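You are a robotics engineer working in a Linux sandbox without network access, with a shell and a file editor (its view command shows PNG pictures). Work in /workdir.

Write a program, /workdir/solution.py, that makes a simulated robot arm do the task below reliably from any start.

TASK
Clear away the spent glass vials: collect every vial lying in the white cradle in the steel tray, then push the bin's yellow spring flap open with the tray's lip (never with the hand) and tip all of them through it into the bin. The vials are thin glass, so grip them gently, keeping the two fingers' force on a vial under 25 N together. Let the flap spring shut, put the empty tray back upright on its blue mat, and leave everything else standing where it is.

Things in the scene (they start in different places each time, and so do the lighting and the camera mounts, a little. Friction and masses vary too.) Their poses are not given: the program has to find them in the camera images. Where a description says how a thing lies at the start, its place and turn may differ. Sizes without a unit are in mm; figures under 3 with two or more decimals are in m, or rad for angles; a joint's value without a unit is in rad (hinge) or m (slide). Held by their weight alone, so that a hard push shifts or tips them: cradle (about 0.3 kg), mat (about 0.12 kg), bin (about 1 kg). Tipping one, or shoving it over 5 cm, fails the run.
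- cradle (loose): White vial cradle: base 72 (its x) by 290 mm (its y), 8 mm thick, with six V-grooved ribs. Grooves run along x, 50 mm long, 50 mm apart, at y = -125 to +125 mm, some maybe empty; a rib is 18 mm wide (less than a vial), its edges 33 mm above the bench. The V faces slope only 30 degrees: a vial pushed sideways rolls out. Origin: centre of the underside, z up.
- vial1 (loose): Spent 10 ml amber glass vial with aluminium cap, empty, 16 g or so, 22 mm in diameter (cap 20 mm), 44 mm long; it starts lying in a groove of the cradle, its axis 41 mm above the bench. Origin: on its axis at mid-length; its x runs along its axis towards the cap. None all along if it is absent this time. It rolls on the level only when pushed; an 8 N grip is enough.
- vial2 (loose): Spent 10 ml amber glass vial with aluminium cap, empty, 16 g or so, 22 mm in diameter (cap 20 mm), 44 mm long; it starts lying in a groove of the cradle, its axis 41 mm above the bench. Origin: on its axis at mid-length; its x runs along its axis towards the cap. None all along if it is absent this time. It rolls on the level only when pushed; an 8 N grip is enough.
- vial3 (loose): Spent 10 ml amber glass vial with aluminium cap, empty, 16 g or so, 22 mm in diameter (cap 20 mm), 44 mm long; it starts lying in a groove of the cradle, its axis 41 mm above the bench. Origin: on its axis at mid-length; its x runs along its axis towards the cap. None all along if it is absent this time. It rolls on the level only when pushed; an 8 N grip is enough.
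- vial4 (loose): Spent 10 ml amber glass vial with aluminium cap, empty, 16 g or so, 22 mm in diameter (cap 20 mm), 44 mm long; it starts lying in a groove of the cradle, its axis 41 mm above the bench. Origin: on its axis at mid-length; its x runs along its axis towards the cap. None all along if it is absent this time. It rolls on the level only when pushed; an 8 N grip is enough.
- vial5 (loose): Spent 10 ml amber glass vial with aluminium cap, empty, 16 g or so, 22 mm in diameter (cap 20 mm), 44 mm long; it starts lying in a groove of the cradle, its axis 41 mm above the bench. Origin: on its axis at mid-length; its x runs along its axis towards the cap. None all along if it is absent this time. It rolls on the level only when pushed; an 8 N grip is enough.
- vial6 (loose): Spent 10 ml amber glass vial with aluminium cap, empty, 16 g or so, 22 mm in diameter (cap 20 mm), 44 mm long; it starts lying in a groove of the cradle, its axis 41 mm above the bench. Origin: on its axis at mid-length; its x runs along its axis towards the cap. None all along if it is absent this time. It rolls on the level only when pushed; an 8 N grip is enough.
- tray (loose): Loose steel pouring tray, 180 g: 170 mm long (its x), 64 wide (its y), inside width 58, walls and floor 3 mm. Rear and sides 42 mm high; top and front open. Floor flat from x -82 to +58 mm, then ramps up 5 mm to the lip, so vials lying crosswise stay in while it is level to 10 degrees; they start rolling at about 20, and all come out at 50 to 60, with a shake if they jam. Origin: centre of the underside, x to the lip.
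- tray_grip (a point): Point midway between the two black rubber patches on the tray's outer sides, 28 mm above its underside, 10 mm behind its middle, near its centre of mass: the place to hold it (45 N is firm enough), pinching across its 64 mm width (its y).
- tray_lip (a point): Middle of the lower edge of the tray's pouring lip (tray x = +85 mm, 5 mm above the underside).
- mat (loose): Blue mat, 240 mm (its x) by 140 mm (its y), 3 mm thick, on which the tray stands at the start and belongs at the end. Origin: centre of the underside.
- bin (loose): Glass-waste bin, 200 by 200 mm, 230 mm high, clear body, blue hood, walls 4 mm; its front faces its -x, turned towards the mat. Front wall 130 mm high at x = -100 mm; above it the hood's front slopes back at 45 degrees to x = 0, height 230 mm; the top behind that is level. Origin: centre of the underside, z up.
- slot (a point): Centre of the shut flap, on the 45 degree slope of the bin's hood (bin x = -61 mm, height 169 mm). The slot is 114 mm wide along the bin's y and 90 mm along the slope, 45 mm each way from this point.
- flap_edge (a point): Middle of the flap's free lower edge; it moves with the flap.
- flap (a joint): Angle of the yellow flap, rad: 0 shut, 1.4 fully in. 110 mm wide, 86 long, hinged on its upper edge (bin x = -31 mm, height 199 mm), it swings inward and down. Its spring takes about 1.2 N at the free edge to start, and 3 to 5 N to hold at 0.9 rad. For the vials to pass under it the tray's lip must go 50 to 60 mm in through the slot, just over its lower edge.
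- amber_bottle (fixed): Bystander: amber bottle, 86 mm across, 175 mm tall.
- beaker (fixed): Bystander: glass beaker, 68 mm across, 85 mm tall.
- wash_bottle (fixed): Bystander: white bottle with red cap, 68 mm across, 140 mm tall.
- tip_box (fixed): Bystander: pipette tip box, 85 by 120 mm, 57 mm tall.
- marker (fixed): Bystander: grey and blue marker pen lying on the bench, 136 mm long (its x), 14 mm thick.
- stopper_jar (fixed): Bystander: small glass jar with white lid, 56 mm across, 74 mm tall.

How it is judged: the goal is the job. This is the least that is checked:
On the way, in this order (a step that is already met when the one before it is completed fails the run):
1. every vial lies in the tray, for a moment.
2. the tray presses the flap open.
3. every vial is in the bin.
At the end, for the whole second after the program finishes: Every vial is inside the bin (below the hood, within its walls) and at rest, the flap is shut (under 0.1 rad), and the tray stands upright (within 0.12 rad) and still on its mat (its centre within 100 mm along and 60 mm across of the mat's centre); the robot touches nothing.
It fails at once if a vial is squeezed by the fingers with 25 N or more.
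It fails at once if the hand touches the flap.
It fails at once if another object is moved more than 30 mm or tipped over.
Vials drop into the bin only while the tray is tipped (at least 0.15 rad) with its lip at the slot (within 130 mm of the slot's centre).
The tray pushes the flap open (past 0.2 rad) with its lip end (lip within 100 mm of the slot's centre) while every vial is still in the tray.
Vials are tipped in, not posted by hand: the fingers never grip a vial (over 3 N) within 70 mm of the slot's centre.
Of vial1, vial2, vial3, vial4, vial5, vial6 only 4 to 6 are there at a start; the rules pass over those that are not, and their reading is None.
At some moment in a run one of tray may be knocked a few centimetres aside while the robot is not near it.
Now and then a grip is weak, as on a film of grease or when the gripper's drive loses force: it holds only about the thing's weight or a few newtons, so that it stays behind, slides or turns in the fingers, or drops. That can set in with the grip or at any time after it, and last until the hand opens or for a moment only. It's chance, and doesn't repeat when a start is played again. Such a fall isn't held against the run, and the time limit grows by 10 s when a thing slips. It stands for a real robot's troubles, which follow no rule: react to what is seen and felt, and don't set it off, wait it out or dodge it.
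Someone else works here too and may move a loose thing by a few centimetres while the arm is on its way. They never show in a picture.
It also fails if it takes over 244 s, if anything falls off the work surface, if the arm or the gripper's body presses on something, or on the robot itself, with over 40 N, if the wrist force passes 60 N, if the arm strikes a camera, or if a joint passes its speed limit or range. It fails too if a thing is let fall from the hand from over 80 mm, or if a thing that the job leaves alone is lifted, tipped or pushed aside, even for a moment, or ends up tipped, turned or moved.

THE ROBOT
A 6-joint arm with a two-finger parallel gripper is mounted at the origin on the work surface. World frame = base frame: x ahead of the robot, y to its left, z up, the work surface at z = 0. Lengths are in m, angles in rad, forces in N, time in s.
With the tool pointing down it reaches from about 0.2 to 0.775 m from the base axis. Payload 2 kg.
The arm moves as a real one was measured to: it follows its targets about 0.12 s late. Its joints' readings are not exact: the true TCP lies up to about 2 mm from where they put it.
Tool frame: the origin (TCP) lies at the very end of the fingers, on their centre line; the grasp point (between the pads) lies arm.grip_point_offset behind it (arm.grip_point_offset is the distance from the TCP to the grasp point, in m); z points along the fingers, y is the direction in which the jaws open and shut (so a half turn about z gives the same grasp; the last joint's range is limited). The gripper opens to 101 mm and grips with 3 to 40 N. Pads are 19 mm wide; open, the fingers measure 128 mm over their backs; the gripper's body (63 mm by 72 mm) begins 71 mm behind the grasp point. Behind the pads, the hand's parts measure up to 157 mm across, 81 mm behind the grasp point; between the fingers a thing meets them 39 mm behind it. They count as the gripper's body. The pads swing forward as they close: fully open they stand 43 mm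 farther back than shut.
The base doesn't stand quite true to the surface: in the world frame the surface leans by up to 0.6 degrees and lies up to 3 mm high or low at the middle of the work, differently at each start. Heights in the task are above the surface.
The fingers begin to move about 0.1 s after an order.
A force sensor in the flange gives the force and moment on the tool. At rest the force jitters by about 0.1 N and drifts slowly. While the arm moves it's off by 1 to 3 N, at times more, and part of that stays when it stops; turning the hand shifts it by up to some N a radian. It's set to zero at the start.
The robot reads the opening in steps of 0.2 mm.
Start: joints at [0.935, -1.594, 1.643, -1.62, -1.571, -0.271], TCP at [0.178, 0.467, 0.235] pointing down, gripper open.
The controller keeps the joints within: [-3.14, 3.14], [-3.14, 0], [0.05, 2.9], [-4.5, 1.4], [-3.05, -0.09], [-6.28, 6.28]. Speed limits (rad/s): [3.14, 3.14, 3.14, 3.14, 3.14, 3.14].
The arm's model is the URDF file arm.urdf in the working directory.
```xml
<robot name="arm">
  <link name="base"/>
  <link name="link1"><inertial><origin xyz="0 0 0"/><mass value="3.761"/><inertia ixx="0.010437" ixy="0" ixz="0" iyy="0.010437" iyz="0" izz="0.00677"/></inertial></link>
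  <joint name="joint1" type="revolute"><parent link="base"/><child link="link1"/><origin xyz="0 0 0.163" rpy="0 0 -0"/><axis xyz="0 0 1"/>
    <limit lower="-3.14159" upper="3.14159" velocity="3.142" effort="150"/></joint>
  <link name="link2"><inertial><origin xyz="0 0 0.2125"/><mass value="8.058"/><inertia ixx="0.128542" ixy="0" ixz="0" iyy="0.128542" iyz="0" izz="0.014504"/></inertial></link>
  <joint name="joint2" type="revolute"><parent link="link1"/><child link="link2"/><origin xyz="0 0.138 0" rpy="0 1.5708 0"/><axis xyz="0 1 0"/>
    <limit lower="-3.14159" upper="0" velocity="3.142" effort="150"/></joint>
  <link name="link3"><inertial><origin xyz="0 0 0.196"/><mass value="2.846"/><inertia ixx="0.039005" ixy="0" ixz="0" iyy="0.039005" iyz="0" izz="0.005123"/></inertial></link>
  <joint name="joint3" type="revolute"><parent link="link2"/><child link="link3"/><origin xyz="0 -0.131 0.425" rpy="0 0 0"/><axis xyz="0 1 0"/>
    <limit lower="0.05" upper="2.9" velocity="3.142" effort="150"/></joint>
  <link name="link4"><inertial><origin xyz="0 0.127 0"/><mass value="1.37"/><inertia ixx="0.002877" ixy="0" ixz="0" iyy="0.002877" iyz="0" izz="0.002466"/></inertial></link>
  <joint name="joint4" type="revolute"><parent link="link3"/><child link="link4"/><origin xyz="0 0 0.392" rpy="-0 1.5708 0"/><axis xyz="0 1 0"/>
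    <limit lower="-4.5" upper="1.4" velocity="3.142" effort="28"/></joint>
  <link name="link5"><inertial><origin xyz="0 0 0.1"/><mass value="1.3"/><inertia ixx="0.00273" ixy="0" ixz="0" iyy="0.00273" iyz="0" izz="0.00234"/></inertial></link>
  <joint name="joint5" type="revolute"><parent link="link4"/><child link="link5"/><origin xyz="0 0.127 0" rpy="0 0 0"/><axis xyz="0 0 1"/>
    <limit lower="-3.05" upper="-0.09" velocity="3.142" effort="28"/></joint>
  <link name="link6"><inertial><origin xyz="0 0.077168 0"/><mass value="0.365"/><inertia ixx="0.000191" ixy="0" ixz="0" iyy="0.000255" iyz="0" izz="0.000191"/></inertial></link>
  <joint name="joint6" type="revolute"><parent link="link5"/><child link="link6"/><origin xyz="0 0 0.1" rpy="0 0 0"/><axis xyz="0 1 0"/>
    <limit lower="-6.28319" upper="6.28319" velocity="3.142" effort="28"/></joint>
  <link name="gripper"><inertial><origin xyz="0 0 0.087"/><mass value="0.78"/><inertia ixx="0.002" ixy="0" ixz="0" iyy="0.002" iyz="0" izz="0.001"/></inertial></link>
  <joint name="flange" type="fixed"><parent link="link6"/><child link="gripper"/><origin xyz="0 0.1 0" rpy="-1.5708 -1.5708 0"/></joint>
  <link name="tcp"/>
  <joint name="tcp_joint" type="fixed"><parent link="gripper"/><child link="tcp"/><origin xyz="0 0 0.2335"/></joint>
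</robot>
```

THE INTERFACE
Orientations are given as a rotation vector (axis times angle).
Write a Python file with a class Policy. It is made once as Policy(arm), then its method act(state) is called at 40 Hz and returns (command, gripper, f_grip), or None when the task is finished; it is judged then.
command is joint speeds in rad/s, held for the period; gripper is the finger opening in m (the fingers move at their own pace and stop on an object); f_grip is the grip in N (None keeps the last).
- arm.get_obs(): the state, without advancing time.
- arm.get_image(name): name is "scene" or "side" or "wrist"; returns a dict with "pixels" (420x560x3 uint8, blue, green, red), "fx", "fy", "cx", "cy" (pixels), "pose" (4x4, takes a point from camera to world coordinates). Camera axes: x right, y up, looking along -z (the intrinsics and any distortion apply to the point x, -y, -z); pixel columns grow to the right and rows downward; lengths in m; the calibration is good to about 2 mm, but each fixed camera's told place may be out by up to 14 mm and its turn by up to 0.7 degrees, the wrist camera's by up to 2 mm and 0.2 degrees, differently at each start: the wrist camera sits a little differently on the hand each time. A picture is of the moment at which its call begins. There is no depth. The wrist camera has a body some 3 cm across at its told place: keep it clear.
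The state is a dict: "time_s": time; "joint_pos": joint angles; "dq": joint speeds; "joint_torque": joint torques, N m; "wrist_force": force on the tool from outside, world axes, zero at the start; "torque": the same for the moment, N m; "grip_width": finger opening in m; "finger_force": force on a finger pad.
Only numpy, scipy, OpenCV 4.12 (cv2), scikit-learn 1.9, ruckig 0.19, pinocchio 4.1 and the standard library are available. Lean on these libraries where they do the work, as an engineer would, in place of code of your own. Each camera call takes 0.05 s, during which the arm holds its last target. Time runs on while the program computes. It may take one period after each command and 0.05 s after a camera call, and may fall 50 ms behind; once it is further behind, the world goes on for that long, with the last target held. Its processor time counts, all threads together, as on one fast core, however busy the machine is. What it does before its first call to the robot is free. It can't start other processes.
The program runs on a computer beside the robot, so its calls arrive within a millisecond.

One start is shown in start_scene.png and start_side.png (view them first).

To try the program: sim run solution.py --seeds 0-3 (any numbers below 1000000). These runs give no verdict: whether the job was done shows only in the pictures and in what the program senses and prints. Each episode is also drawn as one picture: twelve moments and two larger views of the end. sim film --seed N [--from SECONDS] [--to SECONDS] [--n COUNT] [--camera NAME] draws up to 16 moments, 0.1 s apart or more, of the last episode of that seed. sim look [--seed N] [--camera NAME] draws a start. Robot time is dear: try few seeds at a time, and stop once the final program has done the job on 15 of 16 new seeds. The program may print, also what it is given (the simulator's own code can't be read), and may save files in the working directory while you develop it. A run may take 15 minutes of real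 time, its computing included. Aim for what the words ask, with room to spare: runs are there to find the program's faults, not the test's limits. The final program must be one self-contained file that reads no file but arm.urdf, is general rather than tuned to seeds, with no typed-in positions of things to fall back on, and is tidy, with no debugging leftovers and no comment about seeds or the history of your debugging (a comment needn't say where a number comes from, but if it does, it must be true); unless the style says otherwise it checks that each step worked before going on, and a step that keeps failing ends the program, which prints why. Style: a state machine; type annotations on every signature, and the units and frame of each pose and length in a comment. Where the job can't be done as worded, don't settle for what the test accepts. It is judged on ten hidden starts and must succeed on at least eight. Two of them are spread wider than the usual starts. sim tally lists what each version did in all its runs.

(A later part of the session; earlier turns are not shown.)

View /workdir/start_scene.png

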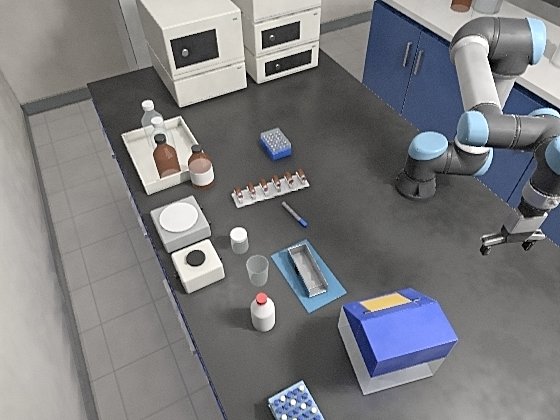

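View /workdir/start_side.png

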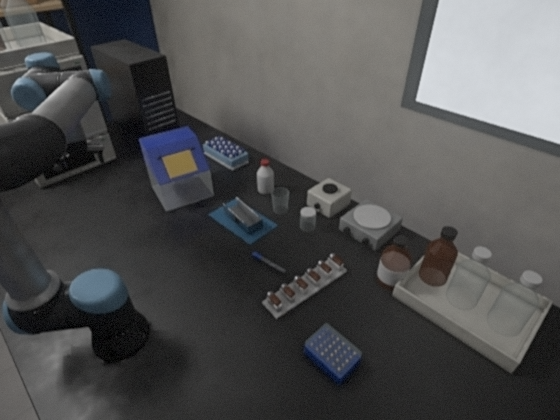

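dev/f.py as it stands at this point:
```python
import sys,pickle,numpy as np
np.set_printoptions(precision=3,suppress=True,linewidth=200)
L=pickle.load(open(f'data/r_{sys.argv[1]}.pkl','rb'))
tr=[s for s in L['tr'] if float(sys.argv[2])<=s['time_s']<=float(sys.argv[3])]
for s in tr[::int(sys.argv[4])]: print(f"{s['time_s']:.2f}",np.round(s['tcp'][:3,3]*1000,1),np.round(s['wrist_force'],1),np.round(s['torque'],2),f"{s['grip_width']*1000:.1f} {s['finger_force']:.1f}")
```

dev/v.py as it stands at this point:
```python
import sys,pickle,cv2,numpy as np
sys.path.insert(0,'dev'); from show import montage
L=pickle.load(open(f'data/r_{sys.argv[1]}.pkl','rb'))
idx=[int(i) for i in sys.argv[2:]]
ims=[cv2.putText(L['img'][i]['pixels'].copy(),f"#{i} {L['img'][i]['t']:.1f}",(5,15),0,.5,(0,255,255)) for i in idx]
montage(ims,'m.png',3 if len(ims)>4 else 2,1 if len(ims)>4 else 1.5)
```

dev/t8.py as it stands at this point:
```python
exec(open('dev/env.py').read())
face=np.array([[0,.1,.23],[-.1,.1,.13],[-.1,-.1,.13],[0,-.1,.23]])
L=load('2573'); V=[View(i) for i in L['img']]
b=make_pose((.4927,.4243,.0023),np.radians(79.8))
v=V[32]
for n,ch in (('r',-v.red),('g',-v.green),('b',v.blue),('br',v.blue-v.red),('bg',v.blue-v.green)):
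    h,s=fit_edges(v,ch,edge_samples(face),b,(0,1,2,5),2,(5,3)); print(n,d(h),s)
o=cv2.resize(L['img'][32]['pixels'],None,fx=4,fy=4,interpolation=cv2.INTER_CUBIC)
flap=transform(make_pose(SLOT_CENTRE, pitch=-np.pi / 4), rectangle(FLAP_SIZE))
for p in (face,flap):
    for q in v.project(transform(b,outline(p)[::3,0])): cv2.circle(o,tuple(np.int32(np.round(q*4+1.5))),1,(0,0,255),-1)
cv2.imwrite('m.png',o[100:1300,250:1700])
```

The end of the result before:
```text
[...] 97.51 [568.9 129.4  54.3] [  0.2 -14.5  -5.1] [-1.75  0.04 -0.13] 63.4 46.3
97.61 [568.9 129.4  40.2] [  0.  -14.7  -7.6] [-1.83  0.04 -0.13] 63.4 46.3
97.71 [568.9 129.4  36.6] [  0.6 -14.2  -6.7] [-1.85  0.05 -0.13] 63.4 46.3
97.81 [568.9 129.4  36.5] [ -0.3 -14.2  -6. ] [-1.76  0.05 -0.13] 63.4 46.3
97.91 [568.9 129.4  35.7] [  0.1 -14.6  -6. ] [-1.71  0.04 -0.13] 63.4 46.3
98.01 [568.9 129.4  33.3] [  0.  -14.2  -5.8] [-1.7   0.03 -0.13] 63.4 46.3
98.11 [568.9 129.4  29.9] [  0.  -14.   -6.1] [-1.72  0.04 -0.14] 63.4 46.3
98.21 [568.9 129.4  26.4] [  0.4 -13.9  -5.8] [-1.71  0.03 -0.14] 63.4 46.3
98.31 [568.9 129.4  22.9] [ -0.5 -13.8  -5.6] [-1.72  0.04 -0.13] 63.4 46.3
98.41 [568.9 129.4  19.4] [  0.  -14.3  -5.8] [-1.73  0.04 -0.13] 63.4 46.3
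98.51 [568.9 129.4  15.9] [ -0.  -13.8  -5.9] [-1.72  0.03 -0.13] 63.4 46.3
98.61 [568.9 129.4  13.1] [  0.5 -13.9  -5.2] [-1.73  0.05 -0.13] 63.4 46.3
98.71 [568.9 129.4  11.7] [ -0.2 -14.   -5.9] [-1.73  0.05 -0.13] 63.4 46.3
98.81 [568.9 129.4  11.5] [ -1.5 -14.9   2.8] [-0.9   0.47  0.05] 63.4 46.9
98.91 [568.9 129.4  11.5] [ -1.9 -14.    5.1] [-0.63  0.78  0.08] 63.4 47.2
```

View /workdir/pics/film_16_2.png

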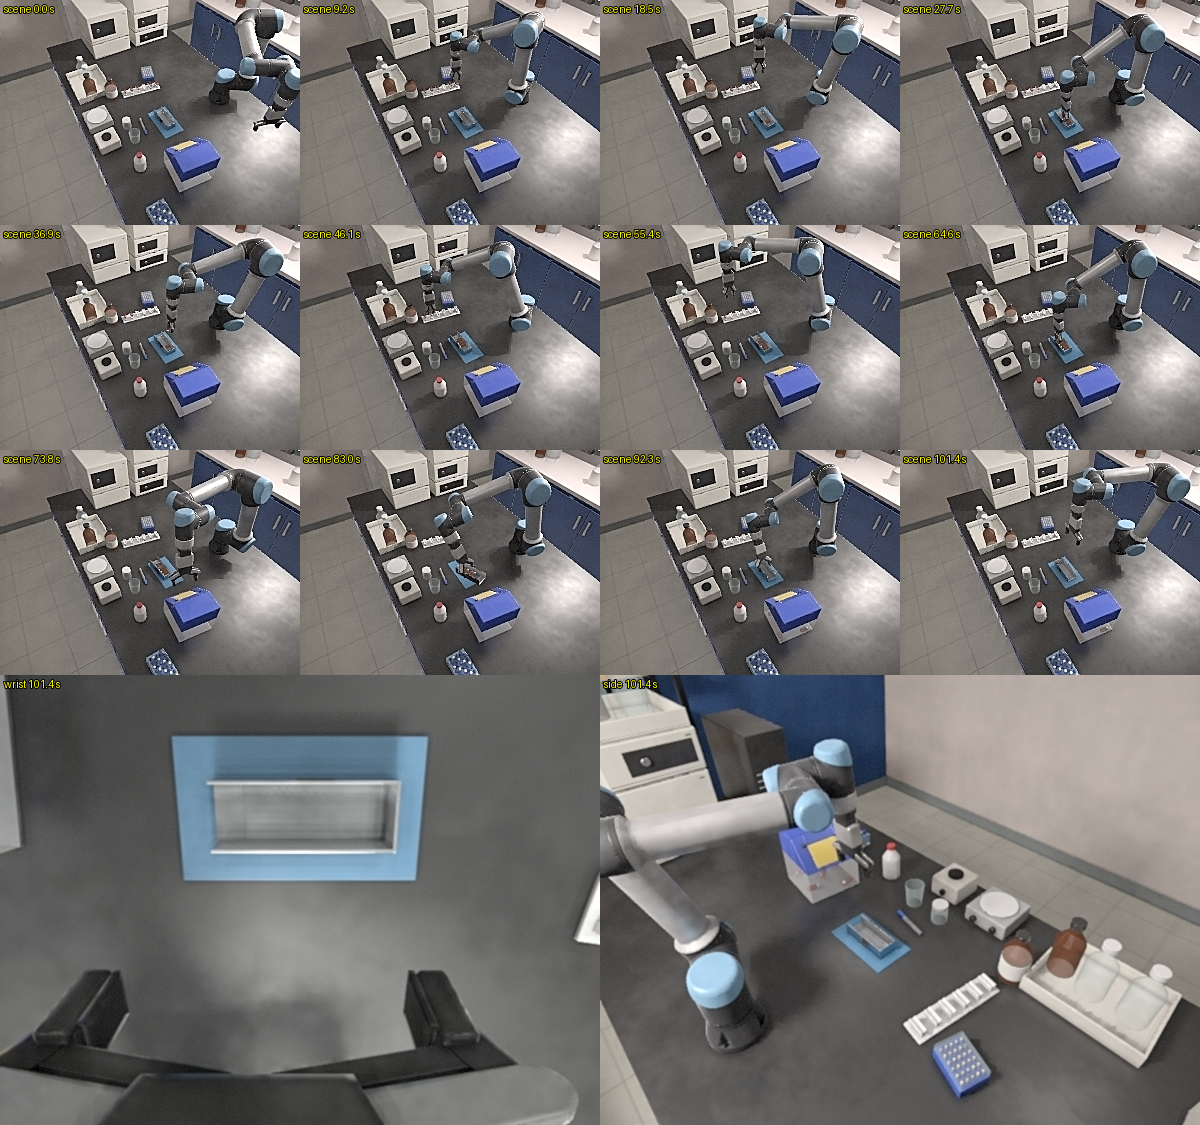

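```bash
cd /workdir; time sim run dev/dbg.py --seeds 4-11 | grep -v drawn
```

```text
seed 4: ran (131.69 s, 1.57 s of it while the program computed)
  peaks (forces smoothed over 0.04 s; joint_speed as a share of its limit): {'wrist_N': 13.59, 'joint_speed': 0.72}
  printed:
    [  5.8 s] 6 vials loose, 0 in the tray, 0 poured
    [ 67.1 s] PICK_VIAL failed: the thing slipped out of the fingers
    [ 74.2 s] 1 vials loose, 5 in the tray, 0 poured
    [ 91.7 s] 0 vials loose, 6 in the tray, 0 poured
    [104.7 s] 2 vials jammed; tipping again
    [110.0 s] 2 vials jammed; tipping again
    [115.3 s] 2 vials jammed; tipping again
    [118.4 s] POUR failed: the vials keep jamming
    [129.9 s] 0 vials loose, 0 in the tray, 4 poured
    [129.9 s] done: 4 of 6 vials poured, the tray is on its mat
    saved 2539b
seed 5: ran (113.42 s, 0.97 s of it while the program computed)
  peaks (forces smoothed over 0.04 s; joint_speed as a share of its limit): {'wrist_N': 12.09, 'joint_speed': 0.75}; upsets: ['tray knocked at 19.8 s']
  printed:
    [  6.0 s] 6 vials loose, 0 in the tray, 0 poured
    [ 83.0 s] 0 vials loose, 6 in the tray, 0 poured
    [111.8 s] 0 vials loose, 0 in the tray, 6 poured
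    [111.8 s] done: 6 of 6 vials poured, the tray is on its mat
    saved 2454a
seed 6: ran (98.73 s, 1.23 s of it while the program computed)
  peaks (forces smoothed over 0.04 s; joint_speed as a share of its limit): {'wrist_N': 12.06, 'joint_speed': 0.74}; upsets: ['tray knocked at 7.4 s']
  printed:
    [  5.8 s] 5 vials loose, 0 in the tray, 0 poured
    [ 71.3 s] 0 vials loose, 5 in the tray, 0 poured
    [ 97.0 s] 0 vials loose, 0 in the tray, 5 poured
    [ 97.0 s] done: 5 of 5 vials poured, the tray is on its mat
    saved 2547a
seed 7: ran (108.54 s, 1.47 s of it while the program computed)
  peaks (forces smoothed over 0.04 s; joint_speed as a share of its limit): {'wrist_N': 14.56, 'joint_speed': 0.74}; upsets: ['tray knocked at 11.9 s']
  printed:
    [  5.8 s] 5 vials loose, 0 in the tray, 0 poured
    [ 57.0 s] PICK_VIAL failed: the thing slipped out of the fingers
    [ 64.0 s] 1 vials loose, 4 in the tray, 0 poured
    [ 81.4 s] 0 vials loose, 5 in the tray, 0 poured
    [106.8 s] 0 vials loose, 0 in the tray, 5 poured
    [106.8 s] done: 5 of 5 vials poured, the tray is on its mat
    saved 2509a
seed 8: ran (86.01 s, 0.88 s of it while the program computed)
  peaks (forces smoothed over 0.04 s; joint_speed as a share of its limit): {'wrist_N': 13.07, 'joint_speed': 0.72}; upsets: ['tray knocked at 23.8 s']
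  printed:
    [  5.9 s] 4 vials loose, 0 in the tray, 0 poured
    [ 59.1 s] 0 vials loose, 4 in the tray, 0 poured
    [ 84.2 s] 0 vials loose, 0 in the tray, 4 poured
    [ 84.2 s] done: 4 of 4 vials poured, the tray is on its mat
    saved 2391a
seed 9: ran (101.93 s, 0.93 s of it while the program computed)
  peaks (forces smoothed over 0.04 s; joint_speed as a share of its limit): {'wrist_N': 10.24, 'joint_speed': 0.75}; upsets: ['tray knocked at 44.0 s']
  printed:
    [  6.0 s] 5 vials loose, 0 in the tray, 0 poured
    [ 74.2 s] 0 vials loose, 5 in the tray, 0 poured
    [100.1 s] 0 vials loose, 0 in the tray, 5 poured
    [100.1 s] done: 5 of 5 vials poured, the tray is on its mat
    saved 2427a
seed 10: ran (94.28 s, 0.56 s of it while the program computed)
  peaks (forces smoothed over 0.04 s; joint_speed as a share of its limit): {'wrist_N': 13.19, 'joint_speed': 0.73}; upsets: ['tray knocked at 50.8 s']
  printed:
    [  5.5 s] 5 vials loose, 0 in the tray, 0 poured
    [ 67.2 s] 0 vials loose, 5 in the tray, 0 poured
    [ 92.7 s] 0 vials loose, 0 in the tray, 5 poured
    [ 92.7 s] done: 5 of 5 vials poured, the tray is on its mat
    saved 2556a
seed 11: ran (111.56 s, 0.73 s of it while the program computed)
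  peaks (forces smoothed over 0.04 s; joint_speed as a share of its limit): {'wrist_N': 14.28, 'joint_speed': 0.75}; upsets: ['tray knocked at 30.5 s']
  printed:
    [  5.7 s] 6 vials loose, 0 in the tray, 0 poured
    [ 84.0 s] 0 vials loose, 6 in the tray, 0 poured
    [109.8 s] 0 vials loose, 0 in the tray, 6 poured
    [109.8 s] done: 6 of 6 vials poured, the tray is on its mat
    saved 2367a
8 run

real	10m3.954s
user	0m0.098s
sys	0m0.012s
```

```bash
cd /workdir; sed -n '/^6[0-9]\./,$p' data/r_2539b.txt; python3 dev/f.py 2539b 65.5 67.5 2;  python3 dev/f.py 2509a 55.5 57.3 2; python3 dev/v.py 2539b 37 41 44 46 48 50 51 52 53 55 56 58
```

View /workdir/m.png

```text
62.2 #26 == pick_vial
64.6 #28 vial_pose [ 0.6214 -0.2791  0.0459]@67.5 
67.1 #29 !! PICK_VIAL failed: the thing slipped out of the fingers
67.1 #29 == recover
67.6 #29 == survey
74.2 #33 locate_mat [0.4952 0.0377 0.0017]@88.6 1.0000
74.2 #33 locate_tray [0.4961 0.043  0.0047]@95.3 1.0000
74.2 #33 tray_load 5 0.0440 
74.2 #33 !! 1 vials loose, 5 in the tray, 0 poured
74.2 #33 == pick_vial
76.9 #35 vial_pose [ 0.6214 -0.2795  0.0458]@67.0 
79.8 #36 == place_vial
81.3 #37 locate_tray [0.496  0.043  0.0047]@95.1 1.0000
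81.3 #37 tray_load 5 0.0440 
86.1 #37 == survey
91.7 #41 locate_mat [0.4952 0.0377 0.0016]@88.5 1.0000
91.7 #41 locate_tray [0.4961 0.043  0.0046]@95.3 1.0000
91.7 #41 tray_load 6 0.0670 
91.7 #41 !! 0 vials loose, 6 in the tray, 0 poured
91.7 #41 == locate_bin
94.0 #42 locate_bin [0.5488 0.3465 0.0036]@73.4 0.9917
94.0 #43 track_hood [0.5356 0.3417 0.0036]@73.7 0.8085
94.0 #43 == grasp_tray
96.0 #44 locate_tray [0.4947 0.0432 0.0046]@95.1 0.9900
98.5 #45 track_tray [ 0.0013  0.001  -0.0003] [-0.   0.1 -0.1] 0.5245
99.2 #46 track_tray [-0.0001  0.     -0.0001] [0.  0.1 0. ] 0.4755
99.2 #46 tray_load 6 0.0870 
99.2 #46 == open_flap
101.0 #47 track_tray [-0.0001 -0.      0.0003] [ 0.  -0.1  0. ] 0.3775
101.0 #47 tray_load 5 0.0660 
101.0 #48 track_hood [0.5356 0.3419 0.0036]@73.7 0.8383
102.7 #49 track_tray [0.0001 0.     0.0001] [-0.  -0.2  0. ] 0.3627
102.7 #49 tray_load 5 0.0660 
102.7 #49 == pour
102.7 #50 track_hood [0.5358 0.3415 0.0036]@73.9 0.8468
104.7 #51 track_tray [0.0003 0.     0.0004] [-0.  -0.2  0. ] 0.4755
104.7 #51 tray_load 2 0.0950 
104.7 #52 track_hood [0.537  0.3454 0.0036]@74.3 0.8936
104.7 #52 !! 2 vials jammed; tipping again
107.8 #53 track_hood [0.5386 0.3508 0.0036]@74.6 0.8553
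110.0 #54 track_tray [ 0.0003 -0.      0.0005] [ 0.  -0.3  0. ] 0.4608
110.0 #54 tray_load 2 0.0950 
110.0 #55 track_hood [0.5393 0.3546 0.0036]@74.6 0.8979
110.0 #55 !! 2 vials jammed; tipping again
113.2 #56 track_hood [0.5412 0.3599 0.0036]@74.7 0.8936
115.3 #57 track_tray [0.0001 0.     0.0005] [ 0.  -0.2  0. ] 0.4804
115.3 #57 tray_load 2 0.0950 
115.3 #58 track_hood [0.5422 0.3632 0.0036]@74.8 0.9021
115.3 #58 !! 2 vials jammed; tipping again
118.4 #58 !! POUR failed: the vials keep jamming
118.4 #58 == recover
118.5 #58 == return_tray
123.0 #58 == survey
129.9 #62 locate_mat [0.4952 0.0377 0.0014]@88.6 1.0000
129.9 #62 locate_tray [0.4963 0.0375 0.0044]@88.7 1.0000
129.9 #62 tray_load 0 -0.0820 
129.9 #62 !! 0 vials loose, 0 in the tray, 4 poured
129.9 #62 !! done: 4 of 6 vials poured, the tray is on its mat
65.51 [ 620.3 -281.8   57.1] [0.5 0.5 0.4] [ 0.   -0.01  0.01] 36.0 0.0
65.56 [ 620.3 -281.8   56.3] [0.4 0.2 0.4] [ 0.   -0.    0.01] 36.0 0.0
65.61 [ 620.3 -281.8   55.2] [0.6 0.3 0. ] [-0.01 -0.   -0.  ] 36.0 0.0
65.66 [ 620.3 -281.8   53.6] [-0.1 -0.2  0.2] [-0.01  0.   -0.  ] 36.0 0.0
65.71 [ 620.3 -281.8   51.9] [0.3 0.5 0.6] [-0.02 -0.01  0.  ] 36.0 0.0
65.76 [ 620.3 -281.8   50.2] [-0.4  0.2  0.8] [-0.01 -0.01 -0.  ] 36.0 0.0
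65.81 [ 620.3 -281.8   48.4] [0.2 0.2 0.4] [-0.01 -0.02  0.01] 36.0 0.0
65.86 [ 620.3 -281.8   46.7] [-0.2  0.3  0.3] [ 0.   -0.01  0.  ] 36.0 0.0
65.91 [ 620.3 -281.8   44.9] [0.3 0.7 0.1] [-0.01 -0.    0.  ] 36.0 0.0
65.96 [ 620.3 -281.8   43.2] [0.1 0.4 0.3] [-0.01 -0.   -0.01] 36.0 0.0
66.01 [ 620.3 -281.8   41.4] [ 0.4  0.6 -0. ] [-0.   -0.01  0.01] 36.0 0.0
66.06 [ 620.3 -281.8   39.8] [ 0.2 -0.4  0.3] [-0.01 -0.01  0.01] 36.0 0.0
66.11 [ 620.3 -281.8   38.4] [ 0.7 -0.1  0.1] [-0.01 -0.02  0.  ] 36.0 0.0
66.16 [ 620.3 -281.8   37.5] [ 0.2 -0.3 -0.4] [-0.02 -0.02  0.01] 36.0 0.0
66.21 [ 620.3 -281.8   36.9] [0.4 0.1 0. ] [-0.   -0.01  0.  ] 36.0 0.0
66.26 [ 620.3 -281.8   36.7] [ 0.6  0.2 -0.1] [-0.01 -0.02  0.  ] 36.0 0.0
66.31 [ 620.3 -281.8   36.6] [0.3 0.3 0.2] [-0.01 -0.01  0.  ] 36.0 0.0
66.36 [ 620.3 -281.8   36.6] [ 0.1  0.5 -0.1] [-0.   -0.01  0.  ] 36.0 0.0
66.41 [ 620.3 -281.8   36.6] [0.2 0.8 0.5] [ 0.   -0.01  0.  ] 36.0 0.0
66.46 [ 620.3 -281.8   36.6] [0.2 0.3 0.1] [-0.01 -0.01  0.  ] 36.0 0.0
66.51 [ 620.3 -281.8   36.6] [ 0.4  0.5 -0. ] [-0.   -0.01  0.01] 36.0 0.0
66.56 [ 620.3 -281.8   36.6] [-0.   0.4  0.1] [-0.   -0.01  0.  ] 36.0 0.0
66.61 [ 620.3 -281.8   36.6] [0.4 0.2 0.1] [-0.   -0.02  0.  ] 31.0 0.0
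66.66 [ 620.3 -281.8   36.6] [ 0.1  0.4 -0.2] [-0.01 -0.01 -0.  ] 24.6 0.0
66.71 [ 620.3 -281.8   36.6] [-0.2  0.7  1.3] [0.07 0.18 0.  ] 21.4 8.4
66.76 [ 620.3 -281.8   36.6] [-0.1  0.7  1.1] [0.07 0.18 0.  ] 21.4 8.4
66.81 [ 620.3 -281.8   36.6] [-0.2  0.4  1.3] [0.07 0.18 0.01] 21.4 8.4
66.86 [ 620.3 -281.8   36.9] [-0.5  0.5  1.1] [ 0.07  0.18 -0.  ] 21.4 8.4
66.91 [ 620.3 -281.8   38.5] [ 0.4  0.1 -0.4] [-0.   -0.02  0.  ] 21.8 3.8
66.96 [ 620.2 -281.8   42.7] [ 0.4 -0.5 -0.8] [-0.01 -0.02 -0.  ] 21.8 1.4
67.01 [ 620.3 -281.8   49.8] [ 0.5 -0.9 -1.2] [-0.01  0.01  0.  ] 21.8 1.0
67.06 [ 620.3 -281.8   59.6] [ 0.9 -0.6 -1.6] [ 0.01 -0.    0.  ] 21.8 1.0
67.11 [ 620.3 -281.8   71.4] [ 0.3 -0.8 -0.7] [0.01 0.03 0.  ] 18.4 0.0
67.16 [ 620.3 -281.8   77.6] [ 0.2 -1.4 -2.1] [-0.    0.01  0.  ] 11.0 0.0
67.21 [ 620.3 -281.8   77.6] [-0.3 -0.8  2. ] [-0.01 -0.03  0.  ] 12.0 0.0
67.26 [ 620.3 -281.8   77.6] [-0.   0.2  1.1] [-0.01 -0.02  0.  ] 12.0 0.0
67.31 [ 620.3 -281.8   77.6] [0.3 0.3 0.2] [-0. -0.  0.] 12.0 0.0
67.36 [ 620.3 -281.8   77.6] [ 0.4  0.2 -0.2] [-0.   -0.01  0.01] 14.0 0.0
67.41 [ 620.3 -281.8   77.6] [ 0.2  0.  -0.1] [-0. -0. -0.] 20.2 0.0
67.46 [ 620.3 -281.8   77.6] [ 0.4  0.2 -0.8] [ 0.   -0.01  0.01] 22.0 0.0
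55.50 [ 561.4 -296.8   53.9] [-0.6  1.   0.2] [ 0.    0.01 -0.  ] 36.0 0.0
55.55 [ 561.4 -296.8   52.5] [-0.5  0.8  0. ] [0.   0.01 0.01] 36.0 0.0
55.60 [ 561.4 -296.8   50.9] [-0.3  0.9 -0. ] [0.01 0.01 0.  ] 36.0 0.0
55.65 [ 561.4 -296.8   49.1] [-0.6  0.4  0.6] [0. 0. 0.] 36.0 0.0
55.70 [ 561.4 -296.8   47.4] [-0.5  0.3 -0.2] [ 0.02  0.01 -0.  ] 36.0 0.0
55.75 [ 561.4 -296.8   45.6] [-0.5  0.6 -0.3] [ 0.    0.02 -0.  ] 36.0 0.0
55.80 [ 561.4 -296.8   43.9] [-0.3  0.2  0.1] [ 0.    0.01 -0.  ] 36.0 0.0
55.85 [ 561.4 -296.8   42.1] [-0.2 -0.2 -0.1] [-0.    0.02  0.01] 36.0 0.0
55.90 [ 561.4 -296.8   40.4] [-0.4  0.4  0.5] [-0.    0.01  0.  ] 36.0 0.0
55.95 [ 561.4 -296.8   38.7] [-0.4  0.7  0.6] [0.   0.02 0.01] 36.0 0.0
56.00 [ 561.4 -296.8   37.1] [0.2 0.7 0.1] [0.   0.01 0.  ] 36.0 0.0
56.05 [ 561.4 -296.8   36. ] [-0.9  0.7  0.5] [0.01 0.01 0.  ] 36.0 0.0
56.10 [ 561.4 -296.8   35.2] [-1.1  1.1 -0.1] [ 0.01  0.01 -0.01] 36.0 0.0
56.15 [ 561.4 -296.8   34.8] [-0.3  1.6 -0.1] [0.01 0.01 0.  ] 36.0 0.0
56.20 [ 561.4 -296.8   34.7] [-0.8  0.3  0.4] [0.   0.02 0.01] 36.0 0.0
56.25 [ 561.4 -296.8   34.7] [-0.7  0.8  0. ] [-0.    0.02  0.01] 36.0 0.0
56.30 [ 561.4 -296.8   34.7] [-0.9  0.2 -0. ] [-0.    0.02  0.01] 36.0 0.0
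56.35 [ 561.4 -296.8   34.7] [-0.7  0.3  0.3] [-0.    0.02  0.  ] 36.0 0.0
56.40 [ 561.4 -296.8   34.7] [-0.7  0.1  0.3] [0.   0.01 0.01] 36.0 0.0
56.45 [ 561.4 -296.8   34.7] [-0.8  0.3  0.2] [-0.    0.02  0.  ] 36.0 0.0
56.50 [ 561.4 -296.8   34.7] [-0.8  0.4 -0.1] [-0.    0.01  0.01] 34.0 0.0
56.55 [ 561.4 -296.8   34.7] [-0.7  0.4  0.2] [-0.01  0.01  0.  ] 27.8 0.0
56.60 [ 561.4 -296.8   34.7] [-0.3  0.4  1.4] [0.07 0.05 0.  ] 21.6 4.0
56.65 [ 561.4 -296.8   34.7] [-1.4  0.2  1. ] [0.08 0.27 0.01] 21.4 8.6
56.70 [ 561.4 -296.8   34.7] [-1.6  0.8  0.9] [0.07 0.26 0.01] 21.4 8.6
56.75 [ 561.4 -296.8   34.8] [-1.5  0.7  1. ] [0.08 0.26 0.01] 21.4 8.6
56.80 [ 561.4 -296.8   35.5] [-0.6  0.4 -0.2] [0.01 0.02 0.  ] 21.8 2.9
56.85 [ 561.4 -296.8   38.4] [-0.6  1.  -0.6] [-0.    0.03  0.01] 22.0 0.7
56.90 [ 561.4 -296.8   44. ] [-0.3  1.  -1.1] [-0.    0.02 -0.  ] 22.0 0.6
56.95 [ 561.4 -296.8   52.4] [ 0.2  0.7 -1.9] [ 0.01  0.01 -0.  ] 22.0 0.6
57.00 [ 561.4 -296.8   63.4] [-0.1 -0.2 -3. ] [0.01 0.01 0.  ] 20.2 0.0
57.05 [ 561.4 -296.8   69.5] [-1.  -0.1 -1.8] [0.01 0.03 0.  ] 12.0 0.0
57.10 [ 561.4 -296.8   69.5] [-1.1  0.4  2.6] [-0.   -0.   -0.01] 12.0 0.0
57.15 [ 561.4 -296.8   69.5] [-1.3  0.3  1.2] [-0.   -0.02 -0.01] 12.0 0.0
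57.20 [ 561.4 -296.8   69.5] [-0.8  0.1  0.6] [-0.    0.02 -0.01] 12.0 0.0
57.25 [ 561.4 -296.8   69.5] [-0.5  0.2  0. ] [ 0.01  0.01 -0.01] 14.0 0.0
57.30 [ 561.4 -296.8   69.5] [-0.6  0.8 -0.4] [ 0.01  0.01 -0.  ] 20.2 0.0
```

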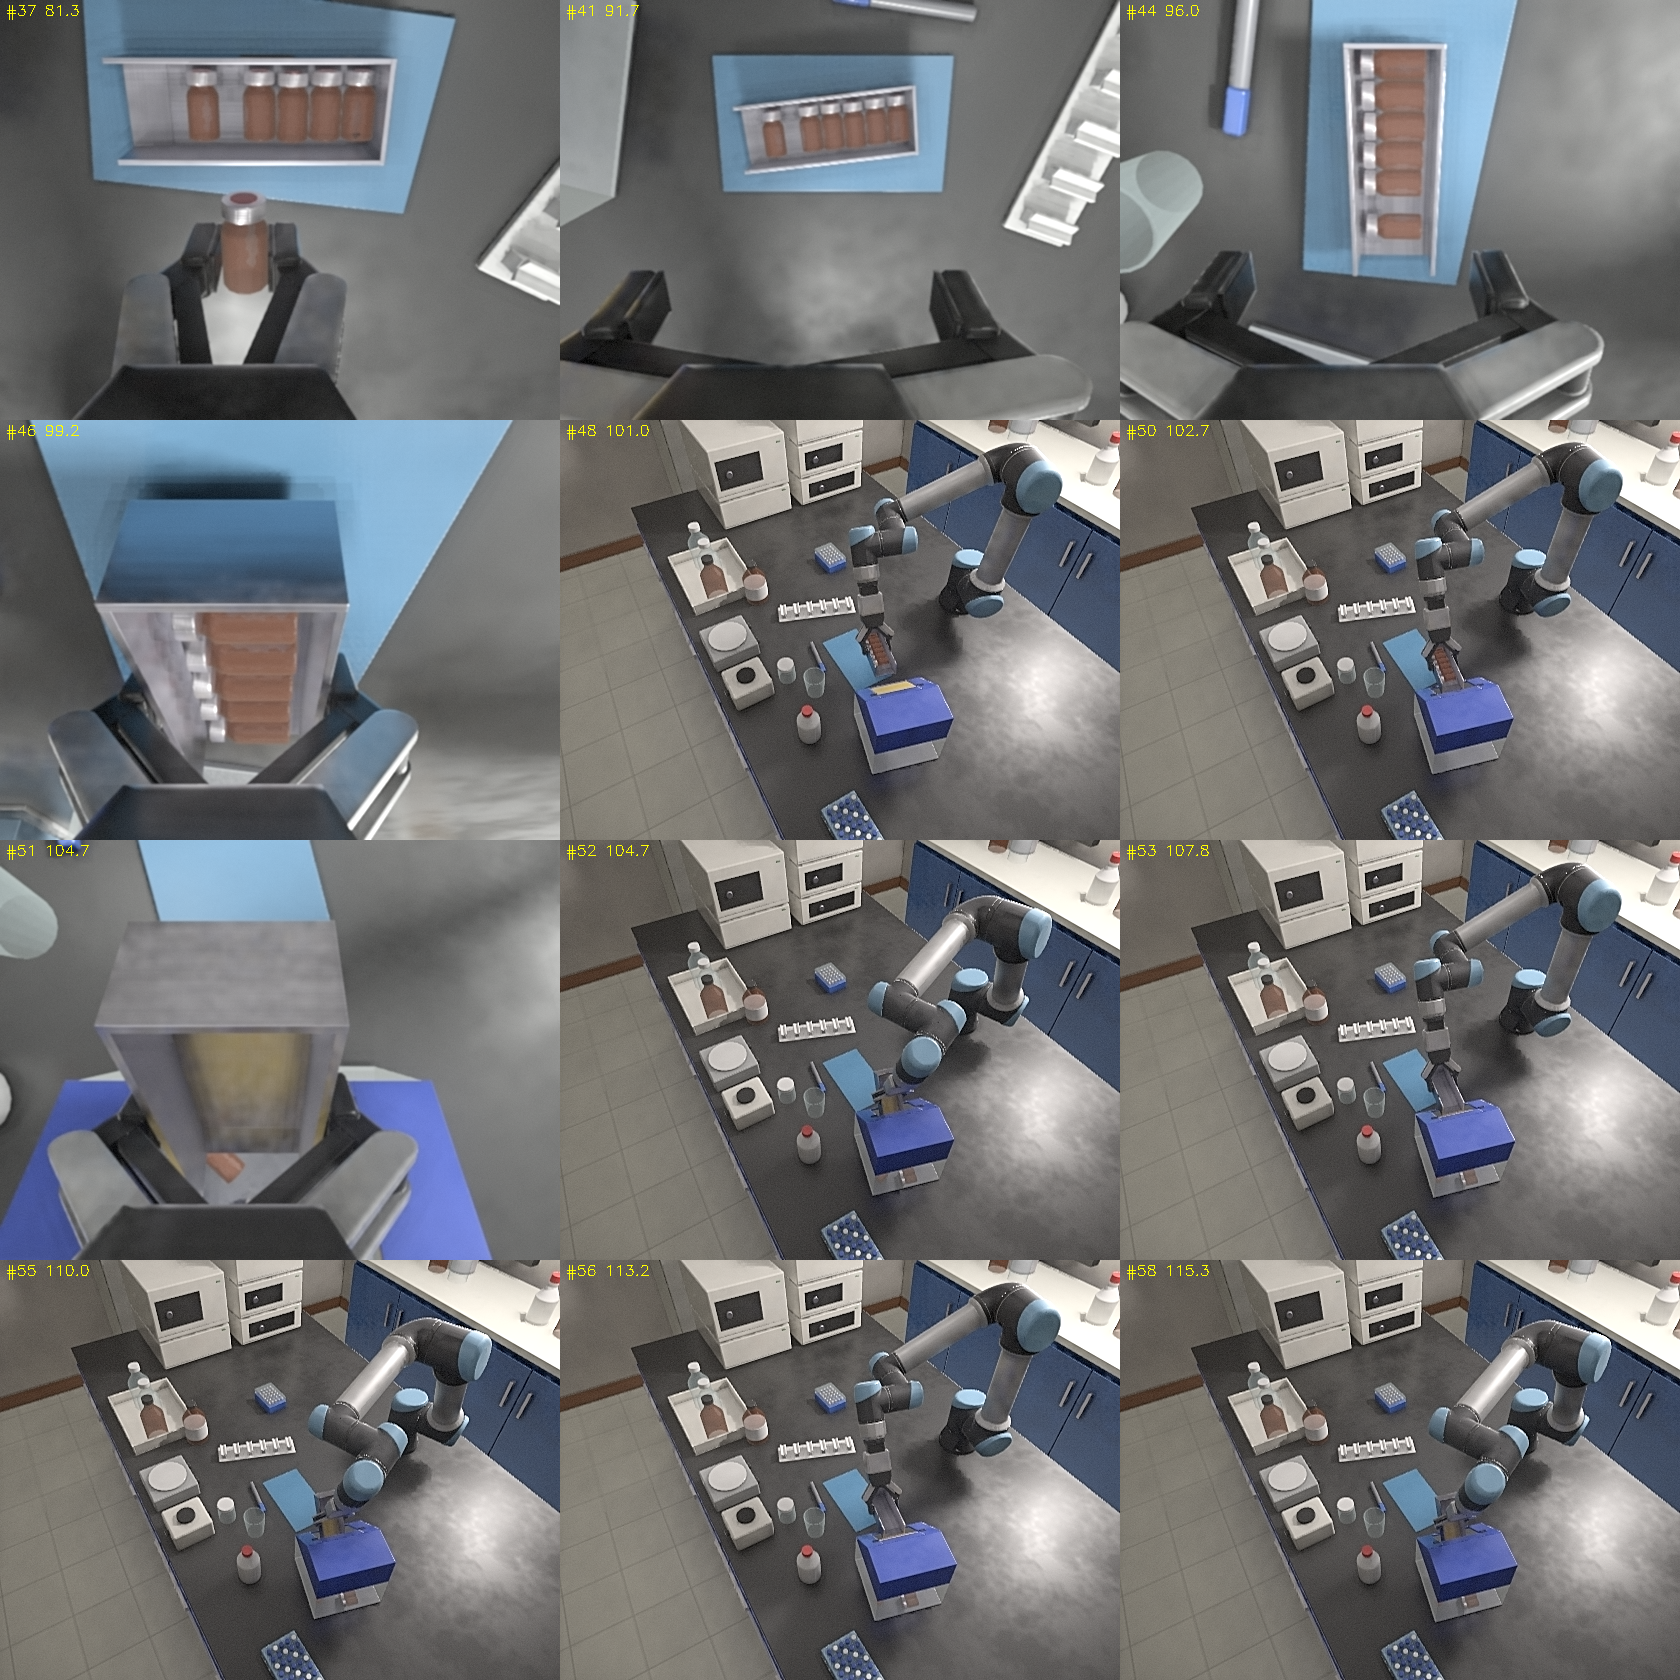

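```bash
cd /workdir; cat > dev/t10.py <<'E'
exec(open('dev/env.py').read())
import glob,re
grip = hand_pose(TRAY_GRIP, np.pi, TRAY_LEAN) @ make_pose((0, 0, .015 + pad_retreat(TRAY_SIZE[1])))
ims=[];hs=[]
for f in sorted(glob.glob('data/r_????[a-z].txt')):
    k=f[7:-4]; L=load(k); t=open(f).read(); cam=inverse(L['tr'][0]['tcp'])@View(L['img'][0]).pose
    i0=int(re.search(r'#(\d+) == pour',t)[1]); row=[]
    for i in (i0,i0+2):
        v=View(L['img'][i]); tr=v.pose@inverse(cam)@inverse(grip)@make_pose((0,.001,.014))
        a=v.rectify(v.amber,tr,(.095,.024),.001); row.append(a)
        print(k,i,np.round(np.percentile(a[:,50:160],[50,90,99]),3),end='   ')
    print(); ims.append(cv2.cvtColor(np.clip(np.hstack(row)*1000+50,0,255).astype(np.uint8),cv2.COLOR_GRAY2BGR))
    i=int(re.search(r'#(\d+) == place_vial',t)[1])+1; v=View(L['img'][i]); h=v.pose@inverse(cam)@make_pose((0,0,-.0093),roll=np.pi)
    a=v.rectify(v.amber,h,(.04,.004),.001).mean(0); hs.append(np.round(a*100).astype(int))
for h in hs: print(''.join('%x'%min(15,max(0,x)) for x in h))
montage(ims,'m.png',2,2)
E
python3 dev/t10.py
```

View /workdir/m.png

```text
2367a 42 [0.113 0.132 0.148]   2367a 44 [-0.025 -0.012 -0.007]   
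2391a 34 [-0.006  0.131  0.14 ]   2391a 36 [-0.018 -0.007 -0.003]   
2399a 38 [0.085 0.122 0.128]   2399a 40 [-0.004  0.     0.005]   
2427a 38 [0.077 0.106 0.119]   2427a 40 [-0.008 -0.003  0.002]   
2454a 42 [0.095 0.117 0.124]   2454a 44 [0.012 0.022 0.029]   
2509a 45 [0.079 0.127 0.133]   2509a 47 [-0.024 -0.013 -0.007]   
2539a 38 [0.062 0.108 0.115]   2539a 40 [-0.015 -0.01  -0.006]   
2539b 49 [0.105 0.123 0.128]   2539b 51 [0.011 0.02  0.03 ]   
2547a 38 [0.092 0.131 0.135]   2547a 40 [-0.002  0.011  0.024]   
2556a 38 [0.085 0.119 0.125]   2556a 40 [-0.029 -0.007  0.002]   
2561a 38 [0.087 0.125 0.129]   2561a 40 [0.016 0.023 0.027]   
2620a 42 [0.097 0.116 0.121]   2620a 44 [-0.025 -0.007 -0.002]   
000000000000001369bccccccccccdccccccccccccccccccccccc941000000015bdc8300000000000
0000000000000001259bbbbbbbbbbbbbbaaaaaaaa999999999aa99520000000028cb9410000000000
000000000000000147abbbbbbbbbbbbbaaaaaaaaaaaaa999aaaa9510000000029ffe8000000000000
000000000000001257888889999999999999999999988888888863111111000279973100000000000
0000000000000001367788888888888887777888888877777777620000000004beec5000000000000
0000000000000001258999999aaaaaaaa99999999999999999755641000000000afff910000000000
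000000000000001369abbbbbbbbbbbbbbbbbbbaaaaaaaaaaaaaaa9730000000017dfd830000000000
0000000000000001368999999999aaaa99999999999999899999842111111125aeeb4000000000000
00000000000000258bbccccccccccccccbbbbcccbbbbbbbbbbbb941000000014bfff9310000000000
00000000000000012479999999999aa998888998888888888999986310000000049cb500000000000
0000000000000001368999aaaaaaaaaaa99999999999999999998510000000039fffa410000000000
0000000000000013578888999999999988888888888888888888621000000015dffe7000000000000
```

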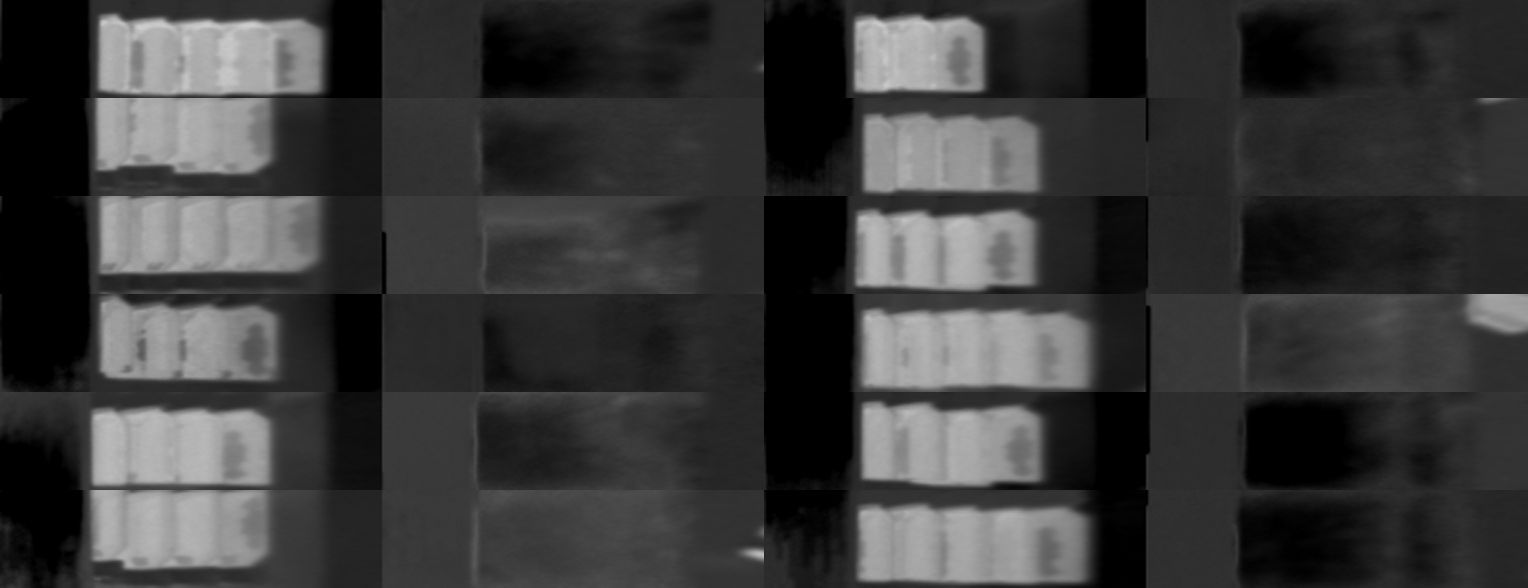

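```bash
cd /workdir; rm pics/look_*; for s in $(seq 100 129); do sim look --seed $s | awk '{print $2}'; done > looks.txt; python3 -c "
import cv2, numpy as np
ims=[cv2.imread(f.strip())[100:400,140:470] for f in open('looks.txt')]
cv2.imwrite('m.png',np.vstack([np.hstack(ims[i*6:i*6+6]) for i in range(5)]))
"; rm looks.txt
```

View /workdir/m.png

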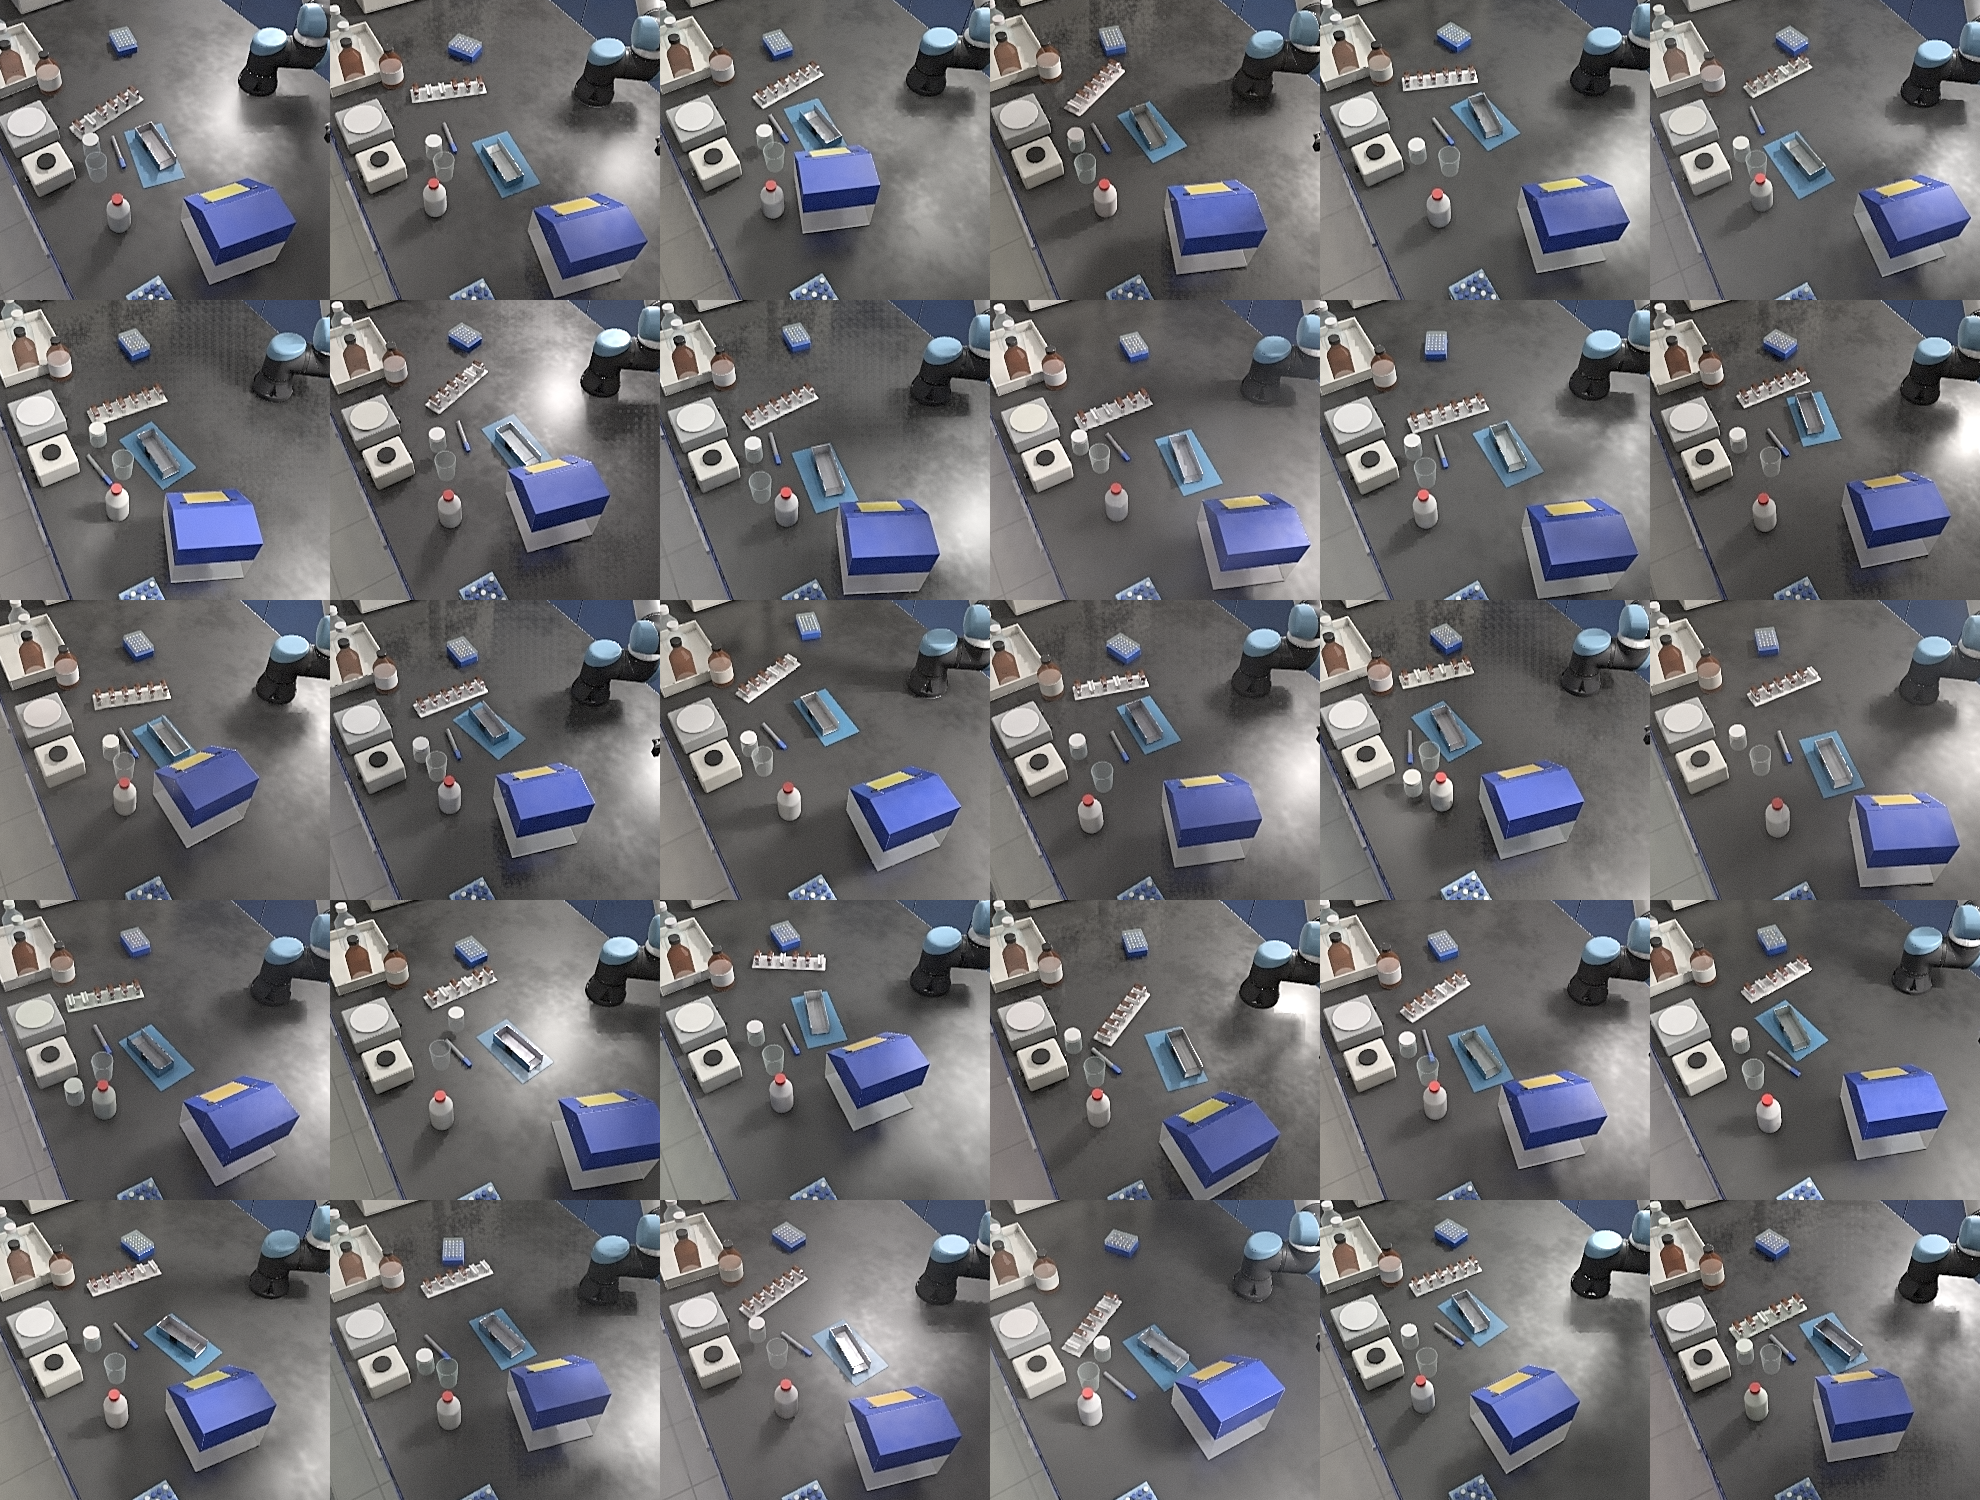

